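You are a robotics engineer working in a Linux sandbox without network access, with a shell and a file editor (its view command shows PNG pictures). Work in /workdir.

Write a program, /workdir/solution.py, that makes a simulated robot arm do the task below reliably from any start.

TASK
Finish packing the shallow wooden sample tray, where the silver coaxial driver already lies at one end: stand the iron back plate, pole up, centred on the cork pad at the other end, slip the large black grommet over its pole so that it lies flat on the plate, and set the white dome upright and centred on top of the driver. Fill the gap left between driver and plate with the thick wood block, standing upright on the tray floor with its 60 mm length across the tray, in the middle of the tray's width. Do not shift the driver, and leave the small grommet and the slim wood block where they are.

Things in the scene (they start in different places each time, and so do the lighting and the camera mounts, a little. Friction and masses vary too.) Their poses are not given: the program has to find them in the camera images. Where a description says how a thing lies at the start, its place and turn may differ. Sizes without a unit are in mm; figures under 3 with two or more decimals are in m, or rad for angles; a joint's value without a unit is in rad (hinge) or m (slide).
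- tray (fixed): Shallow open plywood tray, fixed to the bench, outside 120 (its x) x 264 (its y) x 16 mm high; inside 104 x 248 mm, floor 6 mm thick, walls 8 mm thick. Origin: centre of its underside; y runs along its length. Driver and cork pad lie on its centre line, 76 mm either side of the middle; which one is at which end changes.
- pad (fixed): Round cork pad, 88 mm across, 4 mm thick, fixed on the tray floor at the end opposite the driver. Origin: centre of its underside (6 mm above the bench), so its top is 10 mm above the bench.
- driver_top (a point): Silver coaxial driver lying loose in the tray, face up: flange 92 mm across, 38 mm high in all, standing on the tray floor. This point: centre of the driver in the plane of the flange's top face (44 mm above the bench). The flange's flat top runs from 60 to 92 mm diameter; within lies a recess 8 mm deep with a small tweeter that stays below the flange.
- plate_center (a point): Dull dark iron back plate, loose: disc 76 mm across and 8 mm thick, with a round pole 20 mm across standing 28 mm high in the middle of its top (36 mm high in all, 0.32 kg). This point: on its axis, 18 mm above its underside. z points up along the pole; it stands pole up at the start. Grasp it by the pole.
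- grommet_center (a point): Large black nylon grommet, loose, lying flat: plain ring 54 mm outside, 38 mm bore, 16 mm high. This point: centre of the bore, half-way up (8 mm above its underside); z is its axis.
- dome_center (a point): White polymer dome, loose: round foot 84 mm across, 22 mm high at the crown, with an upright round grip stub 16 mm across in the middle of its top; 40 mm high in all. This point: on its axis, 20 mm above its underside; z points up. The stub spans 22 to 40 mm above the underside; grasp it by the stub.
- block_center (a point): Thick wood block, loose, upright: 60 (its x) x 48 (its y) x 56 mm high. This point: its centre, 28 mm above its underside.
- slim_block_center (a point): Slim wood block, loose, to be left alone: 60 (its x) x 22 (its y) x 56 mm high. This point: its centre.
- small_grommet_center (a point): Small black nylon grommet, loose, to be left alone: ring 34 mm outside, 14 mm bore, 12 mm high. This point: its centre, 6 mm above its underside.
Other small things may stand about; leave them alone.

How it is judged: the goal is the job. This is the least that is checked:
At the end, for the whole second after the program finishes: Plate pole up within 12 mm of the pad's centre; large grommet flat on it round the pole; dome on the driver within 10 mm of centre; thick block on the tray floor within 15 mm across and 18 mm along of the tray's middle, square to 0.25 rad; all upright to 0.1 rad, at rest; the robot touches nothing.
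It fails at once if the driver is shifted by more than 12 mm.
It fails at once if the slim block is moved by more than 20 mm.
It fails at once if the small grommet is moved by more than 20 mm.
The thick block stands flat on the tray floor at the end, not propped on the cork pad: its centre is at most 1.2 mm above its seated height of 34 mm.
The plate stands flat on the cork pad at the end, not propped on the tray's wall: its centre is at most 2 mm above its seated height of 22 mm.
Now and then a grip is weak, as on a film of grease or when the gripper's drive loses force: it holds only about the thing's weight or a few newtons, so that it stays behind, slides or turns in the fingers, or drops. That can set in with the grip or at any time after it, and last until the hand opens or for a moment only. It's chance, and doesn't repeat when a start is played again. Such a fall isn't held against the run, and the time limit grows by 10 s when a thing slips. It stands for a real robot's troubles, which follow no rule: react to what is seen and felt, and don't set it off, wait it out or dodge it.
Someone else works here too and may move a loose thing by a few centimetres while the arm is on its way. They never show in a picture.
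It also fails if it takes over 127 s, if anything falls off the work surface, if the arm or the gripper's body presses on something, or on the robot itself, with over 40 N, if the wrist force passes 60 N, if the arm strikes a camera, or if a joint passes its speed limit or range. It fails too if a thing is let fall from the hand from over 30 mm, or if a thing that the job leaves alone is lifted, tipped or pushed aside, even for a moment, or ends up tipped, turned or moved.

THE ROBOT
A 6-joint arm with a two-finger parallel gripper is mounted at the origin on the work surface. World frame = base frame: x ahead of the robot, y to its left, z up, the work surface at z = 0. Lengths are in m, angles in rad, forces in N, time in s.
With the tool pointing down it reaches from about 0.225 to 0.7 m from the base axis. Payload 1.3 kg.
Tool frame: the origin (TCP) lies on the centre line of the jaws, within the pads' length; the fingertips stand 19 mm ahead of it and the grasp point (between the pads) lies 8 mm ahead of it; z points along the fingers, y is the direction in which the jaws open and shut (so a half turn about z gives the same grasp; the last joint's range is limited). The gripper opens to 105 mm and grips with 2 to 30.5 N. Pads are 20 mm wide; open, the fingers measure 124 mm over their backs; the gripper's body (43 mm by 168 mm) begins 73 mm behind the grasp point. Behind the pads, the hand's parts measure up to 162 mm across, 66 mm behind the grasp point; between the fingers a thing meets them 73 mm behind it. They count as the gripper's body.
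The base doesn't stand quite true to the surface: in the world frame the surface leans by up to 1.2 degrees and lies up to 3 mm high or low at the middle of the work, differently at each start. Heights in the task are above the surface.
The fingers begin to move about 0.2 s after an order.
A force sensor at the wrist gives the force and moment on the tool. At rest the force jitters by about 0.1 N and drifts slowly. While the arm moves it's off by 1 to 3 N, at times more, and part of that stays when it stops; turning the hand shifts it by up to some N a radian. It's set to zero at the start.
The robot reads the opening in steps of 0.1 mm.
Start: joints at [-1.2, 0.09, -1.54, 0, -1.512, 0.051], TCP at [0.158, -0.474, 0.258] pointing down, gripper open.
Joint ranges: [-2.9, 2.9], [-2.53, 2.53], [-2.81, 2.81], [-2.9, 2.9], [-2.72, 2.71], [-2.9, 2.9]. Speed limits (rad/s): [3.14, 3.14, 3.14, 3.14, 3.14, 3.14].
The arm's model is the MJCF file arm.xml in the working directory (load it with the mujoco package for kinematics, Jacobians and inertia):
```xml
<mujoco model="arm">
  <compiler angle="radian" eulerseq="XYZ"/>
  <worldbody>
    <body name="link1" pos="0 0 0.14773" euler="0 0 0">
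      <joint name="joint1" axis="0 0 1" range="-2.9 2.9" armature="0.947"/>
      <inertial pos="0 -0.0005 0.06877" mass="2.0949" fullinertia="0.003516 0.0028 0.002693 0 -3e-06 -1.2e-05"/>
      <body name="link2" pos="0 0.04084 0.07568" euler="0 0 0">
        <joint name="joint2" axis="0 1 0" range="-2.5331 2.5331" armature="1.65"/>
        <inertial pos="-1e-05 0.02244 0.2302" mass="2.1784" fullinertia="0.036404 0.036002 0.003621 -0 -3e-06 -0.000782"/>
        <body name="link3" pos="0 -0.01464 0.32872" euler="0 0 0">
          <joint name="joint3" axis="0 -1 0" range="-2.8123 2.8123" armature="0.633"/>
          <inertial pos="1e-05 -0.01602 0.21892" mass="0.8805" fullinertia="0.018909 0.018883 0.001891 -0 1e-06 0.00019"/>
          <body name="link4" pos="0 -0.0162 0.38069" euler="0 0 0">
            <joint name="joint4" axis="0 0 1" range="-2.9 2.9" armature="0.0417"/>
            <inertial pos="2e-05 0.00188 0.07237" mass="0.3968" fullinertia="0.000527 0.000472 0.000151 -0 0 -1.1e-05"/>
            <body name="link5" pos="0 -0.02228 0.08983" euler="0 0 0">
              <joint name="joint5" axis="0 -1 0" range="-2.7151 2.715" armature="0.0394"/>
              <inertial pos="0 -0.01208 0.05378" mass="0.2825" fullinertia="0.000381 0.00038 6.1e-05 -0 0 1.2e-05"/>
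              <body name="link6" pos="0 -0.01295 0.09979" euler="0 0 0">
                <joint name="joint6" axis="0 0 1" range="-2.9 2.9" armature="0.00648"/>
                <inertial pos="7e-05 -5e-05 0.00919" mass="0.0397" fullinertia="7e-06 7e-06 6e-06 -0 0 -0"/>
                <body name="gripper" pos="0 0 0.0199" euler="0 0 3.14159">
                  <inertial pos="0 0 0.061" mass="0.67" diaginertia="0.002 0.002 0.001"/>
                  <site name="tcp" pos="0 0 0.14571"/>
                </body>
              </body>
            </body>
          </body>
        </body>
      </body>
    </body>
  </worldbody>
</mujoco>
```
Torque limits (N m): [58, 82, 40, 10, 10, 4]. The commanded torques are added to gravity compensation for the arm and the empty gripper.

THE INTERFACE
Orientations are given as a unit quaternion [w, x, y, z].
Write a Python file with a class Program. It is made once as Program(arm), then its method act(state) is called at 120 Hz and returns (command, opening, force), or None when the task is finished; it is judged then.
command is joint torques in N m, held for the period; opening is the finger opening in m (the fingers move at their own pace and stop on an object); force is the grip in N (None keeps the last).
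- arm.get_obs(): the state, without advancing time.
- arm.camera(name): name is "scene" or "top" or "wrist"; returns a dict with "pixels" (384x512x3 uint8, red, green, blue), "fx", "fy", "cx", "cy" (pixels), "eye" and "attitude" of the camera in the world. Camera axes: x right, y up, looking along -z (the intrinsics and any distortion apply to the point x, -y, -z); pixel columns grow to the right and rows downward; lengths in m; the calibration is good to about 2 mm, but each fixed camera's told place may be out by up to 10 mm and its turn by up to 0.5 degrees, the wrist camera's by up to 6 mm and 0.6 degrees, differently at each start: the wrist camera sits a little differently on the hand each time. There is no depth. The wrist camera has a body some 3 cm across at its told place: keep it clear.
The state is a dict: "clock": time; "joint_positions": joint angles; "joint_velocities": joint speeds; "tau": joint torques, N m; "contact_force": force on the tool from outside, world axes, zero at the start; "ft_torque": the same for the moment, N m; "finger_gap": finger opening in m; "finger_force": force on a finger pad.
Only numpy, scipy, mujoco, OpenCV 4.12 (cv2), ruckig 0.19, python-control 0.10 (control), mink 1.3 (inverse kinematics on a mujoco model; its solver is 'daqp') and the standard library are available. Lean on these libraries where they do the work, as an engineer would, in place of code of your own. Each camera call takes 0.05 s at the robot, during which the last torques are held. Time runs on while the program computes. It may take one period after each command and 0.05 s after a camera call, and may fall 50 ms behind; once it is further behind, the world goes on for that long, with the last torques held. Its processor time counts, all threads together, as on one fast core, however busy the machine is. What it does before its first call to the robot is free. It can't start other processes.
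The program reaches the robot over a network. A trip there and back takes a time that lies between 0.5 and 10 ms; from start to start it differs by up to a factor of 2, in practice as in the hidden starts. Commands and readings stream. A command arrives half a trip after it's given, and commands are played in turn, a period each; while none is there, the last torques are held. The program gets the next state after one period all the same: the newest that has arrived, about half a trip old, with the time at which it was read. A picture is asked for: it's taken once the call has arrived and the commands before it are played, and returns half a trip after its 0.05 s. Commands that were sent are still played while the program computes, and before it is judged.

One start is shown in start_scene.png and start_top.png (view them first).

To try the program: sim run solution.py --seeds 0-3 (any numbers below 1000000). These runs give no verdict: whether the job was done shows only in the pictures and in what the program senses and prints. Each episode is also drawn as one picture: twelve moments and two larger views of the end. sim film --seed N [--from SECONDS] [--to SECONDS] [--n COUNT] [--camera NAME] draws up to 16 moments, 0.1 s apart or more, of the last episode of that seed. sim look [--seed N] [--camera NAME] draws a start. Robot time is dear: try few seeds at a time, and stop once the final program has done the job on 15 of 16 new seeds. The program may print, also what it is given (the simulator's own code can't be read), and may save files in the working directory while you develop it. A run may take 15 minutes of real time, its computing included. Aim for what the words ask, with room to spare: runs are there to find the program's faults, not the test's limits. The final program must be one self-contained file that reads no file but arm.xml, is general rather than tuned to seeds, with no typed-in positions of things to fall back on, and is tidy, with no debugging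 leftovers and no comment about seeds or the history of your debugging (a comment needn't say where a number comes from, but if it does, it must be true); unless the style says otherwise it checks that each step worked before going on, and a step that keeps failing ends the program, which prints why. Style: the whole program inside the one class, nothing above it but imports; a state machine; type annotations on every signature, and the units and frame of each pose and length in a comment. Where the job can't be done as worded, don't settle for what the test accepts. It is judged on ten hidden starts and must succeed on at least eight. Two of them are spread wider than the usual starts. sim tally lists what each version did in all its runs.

View /workdir/start_scene.png

View /workdir/start_top.png

```bash
cd /workdir; ls -la; cat arm.xml; sim --help; nproc; python -c "import sys; print(sys.version)"
```

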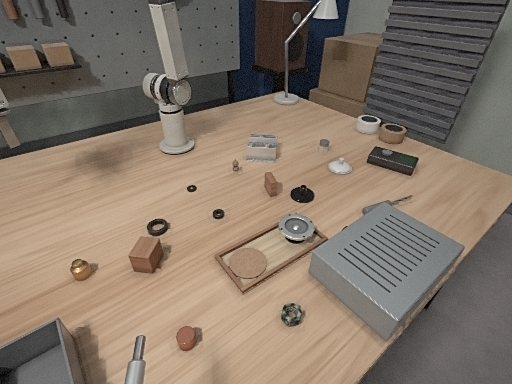

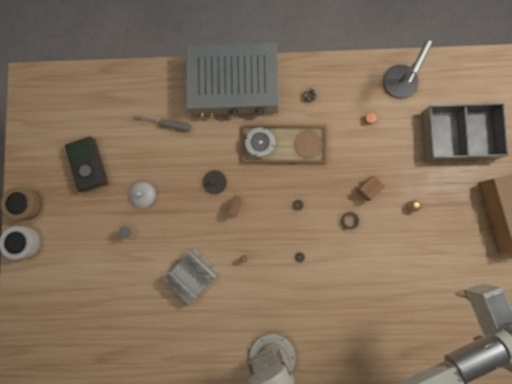

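```text
total 540
drwxr-xr-x  3 agent agent   4096 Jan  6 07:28 .
drwxr-xr-x 23 root  root    4096 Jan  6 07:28 ..
-rw-r--r--  1 agent agent   2062 Jan  1  1970 arm.xml
drwxr-xr-x  2 agent agent   4096 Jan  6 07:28 pics
-rw-r--r--  1 agent agent 299779 Jan  1  1970 start_scene.png
-rw-r--r--  1 agent agent 232856 Jan  1  1970 start_top.png
<mujoco model="arm">
  <compiler angle="radian" eulerseq="XYZ"/>
  <worldbody>
    <body name="link1" pos="0 0 0.14773" euler="0 0 0">
      <joint name="joint1" axis="0 0 1" range="-2.9 2.9" armature="0.947"/>
      <inertial pos="0 -0.0005 0.06877" mass="2.0949" fullinertia="0.003516 0.0028 0.002693 0 -3e-06 -1.2e-05"/>
      <body name="link2" pos="0 0.04084 0.07568" euler="0 0 0">
        <joint name="joint2" axis="0 1 0" range="-2.5331 2.5331" armature="1.65"/>
        <inertial pos="-1e-05 0.02244 0.2302" mass="2.1784" fullinertia="0.036404 0.036002 0.003621 -0 -3e-06 -0.000782"/>
        <body name="link3" pos="0 -0.01464 0.32872" euler="0 0 0">
          <joint name="joint3" axis="0 -1 0" range="-2.8123 2.8123" armature="0.633"/>
          <inertial pos="1e-05 -0.01602 0.21892" mass="0.8805" fullinertia="0.018909 0.018883 0.001891 -0 1e-06 0.00019"/>
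          <body name="link4" pos="0 -0.0162 0.38069" euler="0 0 0">
            <joint name="joint4" axis="0 0 1" range="-2.9 2.9" armature="0.0417"/>
            <inertial pos="2e-05 0.00188 0.07237" mass="0.3968" fullinertia="0.000527 0.000472 0.000151 -0 0 -1.1e-05"/>
            <body name="link5" pos="0 -0.02228 0.08983" euler="0 0 0">
              <joint name="joint5" axis="0 -1 0" range="-2.7151 2.715" armature="0.0394"/>
              <inertial pos="0 -0.01208 0.05378" mass="0.2825" fullinertia="0.000381 0.00038 6.1e-05 -0 0 1.2e-05"/>
              <body name="link6" pos="0 -0.01295 0.09979" euler="0 0 0">
                <joint name="joint6" axis="0 0 1" range="-2.9 2.9" armature="0.00648"/>
                <inertial pos="7e-05 -5e-05 0.00919" mass="0.0397" fullinertia="7e-06 7e-06 6e-06 -0 0 -0"/>
                <body name="gripper" pos="0 0 0.0199" euler="0 0 3.14159">
                  <inertial pos="0 0 0.061" mass="0.67" diaginertia="0.002 0.002 0.001"/>
                  <site name="tcp" pos="0 0 0.14571"/>
                </body>
              </body>
            </body>
          </body>
        </body>
      </body>
    </body>
  </worldbody>
</mujoco>usage: sim [-h] {run,look,film,tally} ...

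positional arguments:
  {run,look,film,tally}

options:
  -h, --help            show this help message and exit
4
3.13.15 (main, Aug  5 2026, 12:25:43) [GCC 15.3.0]
```

```bash
cd /workdir; for c in run look film tally; do sim $c --help; done; ls pics; pip list 2>/dev/null
```

```bash
cd /workdir; for s in 1 2 3; do sim look --seed $s --camera top; done; sim look --seed 1 --camera wrist; ls pics
```

```text
usage: sim run [-h] [--seeds SEEDS] [--film] program

positional arguments:
  program

options:
  -h, --help     show this help message and exit
  --seeds SEEDS
  --film
usage: sim look [-h] [--seed SEED] [--camera CAMERA]

options:
  -h, --help       show this help message and exit
  --seed SEED
  --camera CAMERA
usage: sim film [-h] [--seed SEED] [--from START] [--to STOP] [--n N]
                [--camera CAMERA]

options:
  -h, --help       show this help message and exit
  --seed SEED
  --from START
  --to STOP
  --n N
  --camera CAMERA
usage: sim tally [-h] [program]

positional arguments:
  program

options:
  -h, --help  show this help message and exit
```

```text
picture: /workdir/pics/look_1.png
picture: /workdir/pics/look_2.png
picture: /workdir/pics/look_3.png
picture: /workdir/pics/look_4.png
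look_1.png
look_2.png
look_3.png
look_4.png
```

View /workdir/pics/look_1.png

View /workdir/pics/look_2.png

View /workdir/pics/look_3.png

View /workdir/pics/look_4.png

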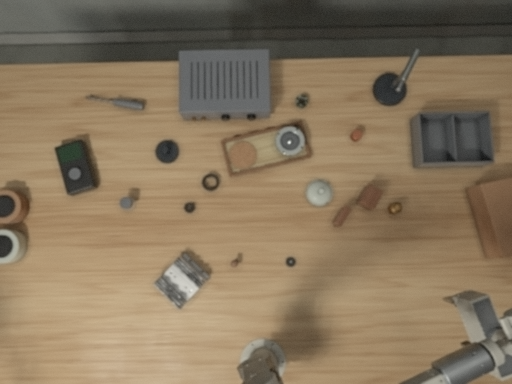

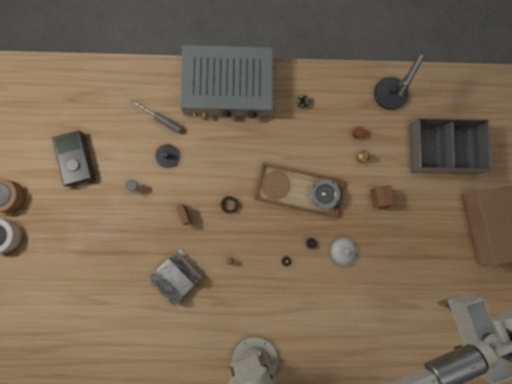

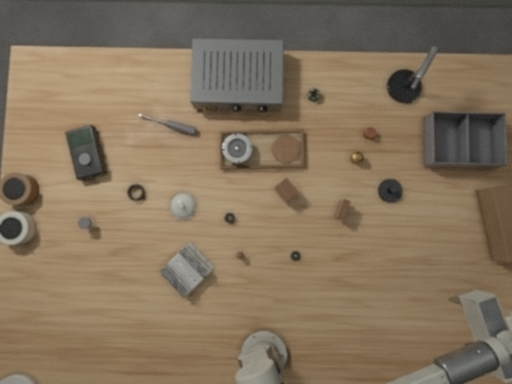

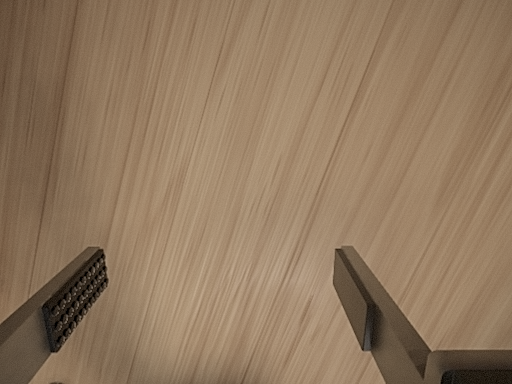

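```bash
mkdir -p /workdir/dev /workdir/data; cd /workdir; cat > dev/probe.py <<'E'
import numpy as np, mujoco, pickle, time, os
from scipy.spatial.transform import Rotation as R
class Program:
    def __init__(s, arm):
        s.arm=arm; s.m=mujoco.MjModel.from_xml_path('arm.xml'); s.d=mujoco.MjData(s.m)
        s.log=[]; s.pics=[]; s.g=s.run(); s.I=np.zeros(6); s.op=0.105; s.ref=None
    def fk(s,q):
        s.d.qpos[:]=q; mujoco.mj_kinematics(s.m,s.d); mujoco.mj_comPos(s.m,s.d)
        return s.d.site_xpos[0].copy(), s.d.site_xmat[0].reshape(3,3).copy()
    def ik(s,p,Rm,q):
        q=q.copy()
        for i in range(100):
            pp,rr=s.fk(q); e=np.r_[p-pp,R.from_matrix(Rm@rr.T).as_rotvec()]
            if np.abs(e).max()<1e-6: break
            J=np.zeros((6,6)); mujoco.mj_jacSite(s.m,s.d,J[:3],J[3:],0)
            dq=np.linalg.solve(J.T@J+1e-4*np.eye(6),J.T@e); q+=dq*min(1,0.3/np.abs(dq).max())
        return q
    def snap(s,n):
        c=s.arm.camera(n); c=dict(c); c['name']=n; c['q']=np.array(s.st['joint_positions']); c['gap']=s.st['finger_gap']; s.pics.append(c); return c
    def move(s,q1,T):
        q0=s.ref[0].copy(); n=int(T*120)
        for i in range(1,n+1):
            u=i/n; s.ref=(q0+(q1-q0)*(10*u**3-15*u**4+6*u**5),(q1-q0)*(30*u**2-60*u**3+30*u**4)/T,(q1-q0)*(60*u-180*u**2+120*u**3)/T**2); yield
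        for i in range(70): yield
    def run(s):
        print({k:v for k,v in s.st.items()})
        for n in ('top','scene','wrist'):
            c=s.snap(n); print({k:v for k,v in c.items() if k!='pixels'}); yield
        p,r=s.fk(s.ref[0]); print(p,r)
        print('cam in tool',r.T@(np.array(c['eye'])-p), r.T@R.from_quat(c['attitude'],scalar_first=True).as_matrix())
        for (x,y,z) in [(0.36,-0.25,0.22),(0.42,0.0,0.22),(0.36,0.25,0.22),(0.42,0.0,0.12)]:
            a=np.arctan2(y,x); Rm=R.from_euler('z',a+1.2).as_matrix()@r
            q=s.ik(np.array([x,y,z]),Rm,s.ref[0]); yield
            yield from s.move(q,1.3)
            s.snap('wrist'); yield
        s.op=0.0
        for i in range(200): yield
        s.snap('wrist'); s.snap('top')
        pickle.dump((s.log,s.pics),open('data/probe_%d.pkl'%len(os.listdir('data')),'wb'))
    def act(s,st):
        s.st=st; q=np.array(st['joint_positions']); v=np.array(st['joint_velocities'])
        if s.ref is None: s.ref=(q.copy(),np.zeros(6),np.zeros(6))
        try: next(s.g)
        except StopIteration: return None
        s.fk(q); mujoco.mj_crb(s.m,s.d); s.d.qvel[:]=v; mujoco.mj_forward(s.m,s.d); M=np.zeros((6,6)); mujoco.mj_fullM(s.m,M,s.d.qM) if hasattr(s.d,'qM') else mujoco.mj_fullM(s.m,s.d,M)
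        e=s.ref[0]-q; w=18
        s.I+=e/120
        tau=M@(s.ref[2]+w*w*e+1.7*w*(s.ref[1]-v)+w*w*4*s.I)
        s.log.append((dict(st),s.ref,tau))
        return tau,s.op,15
E
python -c "import mujoco; print(mujoco.__version__, mujoco.mj_fullM.__doc__)"; sim run dev/probe.py --seeds 1; ls data
```

```text
3.10.0 mj_fullM(m: mujoco._structs.MjModel, d: mujoco._structs.MjData, dst: typing.Annotated[numpy.typing.NDArray[numpy.float64], "[m, n]", "flags.writeable", "flags.c_contiguous"]) -> None

Convert sparse inertia matrix into full (i.e. dense) matrix.

seed 1: stopped at 0.06 s: the program stopped with an error, or used up its computing time (0.06 s)
  peaks (forces smoothed over 0.04 s; joint_speed as a share of its limit): {'wrist_N': 0.17, 'joint_speed': 0.0}
  printed:
    Traceback (most recent call last):
      File "/workdir/dev/probe.py", line 45, in act
        s.fk(q); mujoco.mj_crb(s.m,s.d); s.d.qvel[:]=v; mujoco.mj_forward(s.m,s.d); M=np.zeros((6,6)); mujoco.mj_fullM(s.m,M,s.d.qM) if hasattr(s.d,'qM') else mujoco.mj_fullM(s.m,s.d,M)
                                                                                                       ~~~~~~~~~~~~~~~^^^^^^^^^^^^^^
    TypeError: mj_fullM(): incompatible function arguments. The following argument types are supported:
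        1. (m: mujoco._structs.MjModel, d: mujoco._structs.MjData, dst: typing.Annotated[numpy.typing.NDArray[numpy.float64], "[m, n]", "flags.writeable", "flags.c_contiguous"]) -> None
    
    Invoked with: <mujoco._structs.MjModel object at 0x7fef5c1a5ab0>, array([[0., 0., 0., 0., 0., 0.],
           [0., 0., 0., 0., 0., 0.],
           [0., 0., 0., 0., 0., 0.],
           [0., 0., 0., 0., 0., 0.],
           [0., 0., 0., 0., 0., 0.],
           [0., 0., 0., 0., 0., 0.]]), array([ 1.37811583e+00,  2.36662887e+00, -3.27699650e-02,  1.02905432e+00,
           -3.58004169e-01,  4.02313748e-03,  6.85322399e-02, -1.62712522e-02,
            1.65943926e-02,  6.99025478e-02,  6.49503213e-02, -2.93397171e-04,
            2.94700459e-02,  1.65621513e-02,  3.54342001e-03,  7.48600029e-03,
           -2.00756238e-07,  5.99449012e-05, -3.34134456e-07, -2.69058303e-07,
           -1.00460767e-03])
    {'clock': 0.0, 'joint_positions': array([-1.19950449e+00,  9.09377749e-02, -1.54184042e+00,  8.17638250e-05,
           -1.51148901e+00,  5.05178058e-02]), 'joint_velocities': array([-0.00054104,  0.00056524, -0.00249208, -0.0001311 ,  0.00313238,
            0.0024161 ]), 'tau': array([ 1.52810086e-01, -9.16324594e+00,  8.26244005e+00, -3.17763713e-01,
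            1.20798516e-02,  6.91655095e-03]), 'contact_force': array([0., 0., 0.]), 'ft_torque': array([0.0064263 , 0.00428395, 0.0024215 ]), 'finger_force': 0.0, 'finger_gap': 0.10506599999999999}
    {'fx': 397.0587432123267, 'fy': 397.0587432123267, 'cx': 256.3307299831071, 'cy': 194.49849186212387, 'eye': array([0.36743814, 0.01931503, 1.23942015]), 'attitude': array([-0.69896249, -0.03808644,  0.03569964,  0.71325058]), 'name': 'top', 'q': array([-1.19950449e+00,  9.09377749e-02, -1.54184042e+00,  8.17638250e-05,
           -1.51148901e+00,  5.05178058e-02]), 'gap': 0.10506599999999999}
1 run
```

```bash
cd /workdir; sed -i "s/mujoco.mj_fullM(s.m,M,s.d.qM) if hasattr(s.d,'qM') else //" dev/probe.py; sim run dev/probe.py --seeds 1; ls data
```

```text
seed 1: ran (11.13 s)
  peaks (forces smoothed over 0.04 s; joint_speed as a share of its limit): {'wrist_N': 0.86, 'joint_speed': 0.3}
  printed:
    {'clock': 0.0, 'joint_positions': array([-1.19950449e+00,  9.09377749e-02, -1.54184042e+00,  8.17638250e-05,
           -1.51148901e+00,  5.05178058e-02]), 'joint_velocities': array([-0.00054104,  0.00056524, -0.00249208, -0.0001311 ,  0.00313238,
            0.0024161 ]), 'tau': array([ 1.52810086e-01, -9.16324594e+00,  8.26244005e+00, -3.17763713e-01,
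            1.20798516e-02,  6.91655095e-03]), 'contact_force': array([0., 0., 0.]), 'ft_torque': array([0.0064263 , 0.00428395, 0.0024215 ]), 'finger_force': 0.0, 'finger_gap': 0.10506599999999999}
    {'fx': 397.0587432123267, 'fy': 397.0587432123267, 'cx': 256.3307299831071, 'cy': 194.49849186212387, 'eye': array([0.36743814, 0.01931503, 1.23942015]), 'attitude': array([-0.69896249, -0.03808644,  0.03569964,  0.71325058]), 'name': 'top', 'q': array([-1.19950449e+00,  9.09377749e-02, -1.54184042e+00,  8.17638250e-05,
           -1.51148901e+00,  5.05178058e-02]), 'gap': 0.10506599999999999}
    {'fx': 282.94962645500317, 'fy': 282.94962645500317, 'cx': 256.28733002698664, 'cy': 189.41212836397264, 'eye': array([ 1.0135655 , -0.42637988,  0.51173231]), 'attitude': array([0.80244225, 0.42670946, 0.19685176, 0.36777012]), 'name': 'scene', 'q': array([-1.19956192e+00,  9.08621081e-02, -1.54189240e+00,  1.62023310e-04,
           -1.51150646e+00,  5.04926756e-02]), 'gap': 0.10506599999999999}
    {'fx': 340.9671937925085, 'fy': 340.9671937925085, 'cx': 250.10591866343722, 'cy': 194.02874140808092, 'eye': array([ 0.17227621, -0.54779941,  0.38158353]), 'attitude': array([-0.15794559,  0.02346182, -0.14057758,  0.97710832]), 'name': 'wrist', 'q': array([-1.19949711e+00,  9.09033316e-02, -1.54191160e+00,  1.11165078e-04,
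           -1.51150922e+00,  5.05180108e-02]), 'gap': 0.10506599999999999}
    [ 0.15746865 -0.47391875  0.25622477] [[ 3.15297825e-01 -9.48992351e-01 -8.94318314e-04]
     [-9.48989001e-01 -3.15299088e-01  2.52191213e-03]
     [-2.67525307e-03  5.35448343e-05 -9.99996420e-01]]
    cam in tool [ 0.07444536  0.00924896 -0.12555787] [[-4.84434759e-05  9.60127288e-01  2.79563210e-01]
     [ 9.99999035e-01  4.34713112e-04 -1.31968900e-03]
     [-1.38859921e-03  2.79562876e-01 -9.60126382e-01]]
seed 1 drawn, picture: /workdir/pics/film_2_1.png
1 run
probe_0.pkl
```

```bash
cd /workdir; cat > dev/v.py <<'E'
import pickle,numpy as np,cv2
import matplotlib
E
python - <<'E'
import pickle,numpy as np,cv2
log,pics=pickle.load(open('data/probe_0.pkl','rb'))
ims=[p['pixels'][:,:,::-1] for p in pics]
cv2.imwrite('pics/a.png',np.vstack([np.hstack(ims[3:6]),np.hstack(ims[6:9])]))
cv2.imwrite('pics/b.png',cv2.resize(ims[0][60:320,60:460],None,fx=3.5,fy=3.5,interpolation=cv2.INTER_CUBIC))
np.set_printoptions(precision=4,suppress=True,linewidth=200)
for st,ref,tau in log[::15]:
    print('%.3f'%st['clock'],(ref[0]-st['joint_positions'])*1000,tau.round(2),st['contact_force'].round(2),st['finger_gap'],st['finger_force'])
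print(np.unique(np.diff([l[0]['clock'] for l in log]).round(4),return_counts=True))
E
```

View /workdir/pics/a.png

View /workdir/pics/b.png

```text
0.000 [0. 0. 0. 0. 0. 0.] [ 0.02 -0.07  0.08 -0.   -0.   -0.  ] [0. 0. 0.] 0.10506599999999999 0.0
0.300 [ 2.0227 -0.6666 -0.9842  0.0166  0.3078  0.3028] [ 4.24 -2.36 -1.35  0.22 -0.03 -0.  ] [-0.63 -0.07 -0.01] 0.10506599999999999 0.0
0.425 [ 3.4228 -5.5355 -6.6092  0.0385  3.0976  2.2509] [ 5.2  -7.07 -3.2   0.27 -0.01  0.01] [-0.49 -0.79  0.96] 0.104949 0.0
0.550 [ 2.3409 -5.6423 -6.3012  0.0411  9.6997  7.0992] [ 5.15 -6.67 -2.89  0.26  0.27  0.03] [0.35 1.84 1.17] 0.104949 0.0
0.675 [ 1.4626 -3.6393 -4.241   0.0659 18.608  14.8459] [ 4.44 -6.37 -2.63  0.22  0.53  0.07] [-1.09  0.42 -1.4 ] 0.104949 0.0
0.800 [ 0.9645 -2.0763 -2.2466  0.0761 15.1538 24.3715] [ 3.12 -6.16 -2.35  0.16  0.48  0.12] [ 0.15 -0.76  0.13] 0.104949 0.0
0.925 [ 0.7003 -0.9555 -0.9646  0.0359  7.9634 34.6122] [ 1.66 -5.28 -2.12  0.09  0.47  0.18] [-0.37  0.79 -1.77] 0.104949 0.0
1.050 [ 0.4526 -0.1773 -0.1253  0.0743  3.1542 31.3378] [ 0.31 -4.78 -1.7   0.02  0.48  0.18] [-0.48  1.15  1.55] 0.104949 0.0
1.175 [ 0.0554  0.3428  0.396   0.0408  0.858  18.9811] [-0.56 -4.15 -1.44 -0.02  0.49  0.18] [-0.43  1.23 -2.04] 0.104949 0.0
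1.300 [-0.5036  0.729   0.7324  0.0734 -0.0153  7.0805] [-0.65 -3.81 -1.34 -0.03  0.49  0.17] [0.71 1.88 1.09] 0.104949 0.0
1.425 [-0.758   0.7618  0.6893  0.171  -0.4172 -1.0201] [ 0.51 -4.25 -1.67  0.04  0.48  0.16] [ 1.75  1.88 -0.48] 0.104949 0.0
1.550 [-0.7099  0.701   0.6551  0.113  -0.6904 -4.6798] [ 1.81 -4.67 -2.01  0.1   0.47  0.15] [ 1.01  1.29 -0.04] 0.104949 0.0
1.675 [-0.7712  0.6646  0.615   0.0975 -0.7052 -5.0367] [ 1.53 -4.3  -1.79  0.09  0.47  0.15] [ 0.84  1.33 -0.2 ] 0.104949 0.0
1.800 [-0.7266  0.6277  0.6552  0.1252 -0.7279 -4.9968] [ 1.42 -4.16 -1.84  0.08  0.46  0.14] [ 0.93  1.25 -0.03] 0.104949 0.0
1.925 [-0.7564  0.6723  0.6456  0.2008 -0.6901 -4.9917] [ 1.22 -4.   -1.7   0.07  0.47  0.14] [ 0.9   1.21 -0.12] 0.104949 0.0
2.050 [-0.7466  0.7063  0.6066  0.1558 -0.6617 -5.0165] [ 1.12 -3.55 -1.72  0.07  0.46  0.13] [ 0.97  1.38 -0.04] 0.104949 0.0
2.242 [ 0.026   0.5145  0.552   0.1544 -0.737  -5.0005] [ 3.38 -4.13 -1.75  0.19  0.45  0.12] [ 1.16  1.21 -0.24] 0.104949 0.0
2.367 [ 1.2105 -0.8283 -0.7345  0.1355 -0.8354 -4.9825] [ 4.59 -5.49 -2.32  0.24  0.41  0.12] [1.2  1.2  0.31] 0.104949 0.0
2.492 [ 1.2098 -1.1888 -0.9727  0.205  -1.1921 -4.8078] [ 4.86 -5.58 -2.1   0.25  0.39  0.11] [ 1.43  1.56 -0.19] 0.104949 0.0
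2.617 [ 1.0786 -0.8068 -0.6228  0.1092 -1.7313 -4.464 ] [ 4.42 -5.57 -2.14  0.23  0.36  0.11] [1.94 1.69 2.21] 0.104949 0.0
2.742 [ 0.9698 -0.4524 -0.3265  0.1501 -2.5383 -4.0407] [ 3.36 -5.05 -2.11  0.18  0.32  0.1 ] [0.28 0.93 2.96] 0.104949 0.0
2.867 [ 0.7888 -0.2935 -0.2053  0.1441 -3.3    -3.5929] [ 2.15 -5.06 -2.16  0.13  0.27  0.1 ] [ 1.75  3.65 -0.67] 0.104949 0.0
2.992 [ 0.3818 -0.0537  0.0539  0.1188 -4.0901 -3.1438] [ 0.97 -4.8  -1.91  0.07  0.23  0.1 ] [-0.2   2.57 -0.52] 0.104949 0.0
3.117 [-0.1382  0.1611  0.3005  0.1071 -4.624  -2.861 ] [-0.14 -4.62 -1.96  0.02  0.17  0.1 ] [1.94 2.44 0.23] 0.104949 0.0
3.242 [-0.5202  0.262   0.4514  0.0996 -5.0218 -2.684 ] [-0.42 -4.19 -1.93  0.02  0.12  0.09] [ 1.02  4.06 -1.46] 0.104949 0.0
3.367 [-0.799   0.3255  0.4636  0.1002 -5.1902 -2.5236] [ 0.3  -4.45 -1.72  0.04  0.08  0.09] [ 0.46  3.17 -0.54] 0.104949 0.0
3.492 [-0.7807  0.2406  0.3754  0.1183 -5.2123 -2.5129] [ 1.8  -4.68 -2.02  0.12  0.01  0.08] [ 1.03  2.89 -0.13] 0.104949 0.0
3.617 [-0.7541  0.2164  0.4093  0.15   -5.2635 -2.4948] [ 1.69 -4.75 -1.87  0.12 -0.03  0.08] [ 1.09  2.99 -0.17] 0.104949 0.0
3.742 [-0.8233  0.2501  0.4035  0.1619 -5.2699 -2.5373] [ 1.49 -4.45 -1.9   0.11 -0.09  0.08] [ 1.05  2.99 -0.09] 0.104949 0.0
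3.867 [-0.8353  0.2349  0.4295  0.1206 -5.1786 -2.4953] [ 1.32 -4.44 -1.78  0.1  -0.14  0.08] [ 1.01  3.02 -0.22] 0.104949 0.0
3.992 [-0.7814  0.2093  0.4198  0.1457 -5.2064 -2.551 ] [ 1.15 -4.39 -1.82  0.1  -0.19  0.07] [ 1.    2.98 -0.12] 0.104949 0.0
4.175 [-0.4706  0.2891  0.4727  0.1107 -5.2248 -2.5414] [ 2.82 -4.13 -1.65  0.17 -0.24  0.07] [ 1.03  2.88 -0.17] 0.104949 0.0
4.300 [ 1.2196  1.3868  1.4594  0.1879 -5.118  -2.6299] [ 4.35 -2.27 -0.94  0.25 -0.24  0.06] [ 1.78  2.41 -0.3 ] 0.104949 0.0
4.425 [ 1.3837  5.0523  4.8467  0.1824 -4.8496 -2.7658] [ 4.8   2.43  0.74  0.27 -0.17  0.06] [1.03 1.28 1.14] 0.104949 0.0
4.550 [ 1.4745 10.2263 10.088   0.1338 -4.2688 -3.0368] [ 4.57  6.21  2.63  0.25 -0.1   0.05] [3.3  2.52 1.33] 0.104949 0.0
4.675 [ 1.3286  8.007   8.4658  0.1163 -3.5541 -3.4251] [ 3.7   5.19  2.02  0.21 -0.16  0.05] [ 1.89  0.96 -1.05] 0.104949 0.0
4.800 [ 0.9991  4.0825  4.4594  0.1241 -2.8089 -3.8336] [ 2.45  4.8   1.75  0.16 -0.19  0.05] [0.48 3.24 0.87] 0.104949 0.0
4.925 [ 0.4034  1.5728  1.6997  0.0694 -2.0317 -4.3135] [ 1.07  4.72  1.79  0.1  -0.21  0.04] [ 0.02  4.5  -1.27] 0.104949 0.0
5.050 [-0.1325  0.3188  0.6558  0.0764 -1.4312 -4.6816] [ 0.11  4.55  1.75  0.05 -0.22  0.04] [-1.47  4.11 -0.47] 0.104949 0.0
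5.175 [-0.7763 -0.0876  0.2285  0.1054 -0.9352 -4.8773] [-0.49  4.48  1.77  0.02 -0.23  0.03] [-0.3   3.75  0.07] 0.104949 0.0
5.300 [-0.9419 -0.2219  0.0282  0.0387 -0.7253 -4.9969] [ 0.01  4.49  1.83  0.04 -0.23  0.02] [-0.36  4.12  0.06] 0.104949 0.0
5.425 [-0.8527 -0.167   0.0457  0.0555 -0.7091 -5.0557] [ 1.79  4.7   2.08  0.13 -0.21  0.02] [ 0.22  4.   -0.2 ] 0.104949 0.0
5.550 [-0.8765 -0.1385 -0.1001  0.1051 -0.7574 -5.0756] [ 1.62  4.71  1.88  0.12 -0.23  0.01] [0.18 4.12 0.01] 0.104949 0.0
5.675 [-0.9023 -0.1708 -0.0468  0.1479 -0.7257 -5.0694] [ 1.3   4.64  1.94  0.11 -0.24  0.  ] [ 0.19  4.19 -0.05] 0.104949 0.0
5.800 [-0.8787 -0.1675 -0.0069  0.097  -0.727  -5.0208] [ 1.18  4.46  1.95  0.1  -0.25 -0.  ] [ 0.13  4.11 -0.03] 0.104949 0.0
5.925 [-0.8826 -0.1904 -0.0299  0.166  -0.7017 -5.037 ] [ 1.14  4.29  1.93  0.11 -0.27 -0.01] [ 0.07  4.1  -0.14] 0.104949 0.0
6.108 [-0.9048 -0.153  -0.0189  0.1152 -0.6897 -4.9868] [ 0.17  4.51  1.7   0.07 -0.26 -0.01] [0.06 4.12 0.  ] 0.104949 0.0
6.233 [-5.3804  0.0465 -2.6442  0.0549  2.1123 -4.9745] [-4.87  5.71 -1.05 -0.14 -0.17 -0.01] [-0.56  5.53  0.19] 0.104949 0.0
6.358 [-5.5204 -1.1782 -9.6449  0.0442 14.0846 -4.8167] [-4.8   5.22 -3.47 -0.1   0.24 -0.02] [-0.26  5.67 -0.11] 0.104949 0.0
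6.483 [-3.5848 -1.2691 -8.4544  0.137  30.6709 -4.6427] [-4.66  5.21 -3.02 -0.1   0.64 -0.03] [-0.25  4.03 -1.19] 0.104949 0.0
6.608 [-2.1246 -0.9207 -4.8938  0.1287 25.4348 -4.2753] [-3.86  5.06 -2.55 -0.07  0.6  -0.03] [-0.25  4.53 -1.73] 0.104949 0.0
6.733 [-1.2369 -0.3258 -2.353   0.0786 14.5863 -3.8213] [-2.67  4.63 -2.24 -0.02  0.56 -0.04] [0.25 0.94 1.69] 0.104949 0.0
6.858 [-0.6475 -0.0927 -0.9496  0.1434  6.4746 -3.3806] [-1.43  4.38 -1.86  0.03  0.54 -0.04] [ 1.39  5.   -0.84] 0.104949 0.0
6.983 [-0.0032  0.0688 -0.1963  0.1417  2.1581 -3.0497] [-0.2   4.23 -1.34  0.08  0.54 -0.04] [ 0.44  2.22 -0.54] 0.104949 0.0
7.108 [ 0.4707  0.2268  0.1606  0.1375  0.0737 -2.7768] [ 0.42  4.37 -1.39  0.11  0.51 -0.05] [0.36 4.2  0.17] 0.104949 0.0
7.233 [ 0.789   0.2557  0.4023  0.1376 -1.1157 -2.65  ] [ 0.09  4.32 -1.4   0.1   0.48 -0.05] [ 0.86  1.92 -1.23] 0.104949 0.0
7.358 [ 0.9198  0.1523  0.2825  0.1737 -1.7596 -2.5431] [-1.37  4.86 -1.93  0.05  0.47 -0.05] [0.67 2.79 0.06] 0.104949 0.0
7.483 [ 0.9124  0.0196  0.3185  0.1368 -1.7697 -2.6476] [-1.65  4.66 -1.95  0.04  0.46 -0.06] [ 0.89  2.95 -0.  ] 0.104949 0.0
7.608 [ 0.9146  0.0282  0.2871  0.1437 -1.7853 -2.5987] [-1.45  4.61 -1.92  0.04  0.44 -0.06] [0.86 3.01 0.01] 0.104949 0.0
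7.733 [ 0.8815 -0.054   0.2695  0.1683 -1.8166 -2.578 ] [-1.3   4.61 -1.95  0.05  0.43 -0.06] [0.91 2.99 0.09] 0.104949 0.0
7.858 [ 0.9173 -0.0223  0.3268  0.1517 -1.8127 -2.5664] [-0.96  4.73 -1.89  0.07  0.4  -0.07] [ 0.99  2.92 -0.03] 0.104949 0.0
8.050 [ 0.8889 -0.0219  0.3301  0.1255 -1.7992 -2.5957] [-0.81  4.46 -1.79  0.07  0.39 -0.07] [0.94 3.07 0.01] 0.104949 0.0
8.175 [ 0.8643 -0.1028  0.2818  0.1021 -1.7874 -2.5711] [-0.8   4.72 -1.76  0.08  0.38 -0.07] [0.93 3.04 0.09] 0.104949 0.0
8.300 [ 0.9174 -0.0298  0.2757  0.165  -1.8085 -2.5948] [-0.51  4.46 -1.77  0.09  0.36 -0.07] [0.95 2.94 0.07] 0.101322 0.0
8.425 [ 0.937  -0.0486  0.3171  0.148  -1.7592 -2.5621] [-0.33  4.38 -1.69  0.1   0.35 -0.08] [0.91 2.87 0.  ] 0.076635 0.0
8.550 [ 0.8931 -0.009   0.3194  0.1598 -1.823  -2.5771] [-0.18  4.56 -1.71  0.11  0.32 -0.08] [0.99 3.02 0.11] 0.048438 0.0
8.675 [ 0.8731 -0.0292  0.316   0.1368 -1.7522 -2.5814] [-0.09  4.48 -1.69  0.12  0.31 -0.08] [0.94 2.98 0.08] 0.019889999999999998 0.0
8.800 [ 0.8645 -0.0175  0.2611  0.1031 -1.7913 -2.5984] [ 0.19  4.51 -1.58  0.12  0.3  -0.09] [ 0.87  2.97 -0.06] 0.001755 0.0
8.925 [ 0.8988 -0.0382  0.3082  0.0638 -1.8093 -2.5914] [ 0.4   4.42 -1.54  0.13  0.28 -0.09] [0.84 2.96 0.04] 0.000468 0.0
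9.050 [ 0.8365 -0.044   0.3072  0.1374 -1.8287 -2.5967] [ 0.53  4.31 -1.47  0.14  0.26 -0.09] [0.94 2.97 0.04] 0.000468 0.0
9.175 [ 0.936  -0.0152  0.3333  0.1163 -1.746  -2.5473] [ 0.68  4.35 -1.48  0.15  0.25 -0.1 ] [1.01 2.93 0.06] 0.000468 0.0
9.300 [ 0.9017 -0.0432  0.3009  0.192  -1.8063 -2.6241] [ 1.02  4.22 -1.4   0.17  0.23 -0.1 ] [0.98 2.98 0.11] 0.000468 0.0
9.425 [ 0.8821 -0.0192  0.2586  0.1624 -1.7895 -2.6063] [ 1.04  4.2  -1.47  0.17  0.21 -0.1 ] [ 0.88  3.04 -0.  ] 0.000468 0.0
9.550 [ 0.8929 -0.0632  0.3292  0.1536 -1.8037 -2.5577] [ 1.27  4.27 -1.37  0.18  0.2  -0.11] [1.01 3.02 0.02] 0.000468 0.0
9.675 [ 0.902  -0.0167  0.3276  0.1587 -1.8471 -2.5624] [ 1.52  4.3  -1.21  0.19  0.19 -0.11] [1.01 3.05 0.05] 0.000468 0.0
(array([0.0083, 0.0084, 0.0666, 0.0667, 0.075 ]), array([738, 369,   2,   3,   2]))
```

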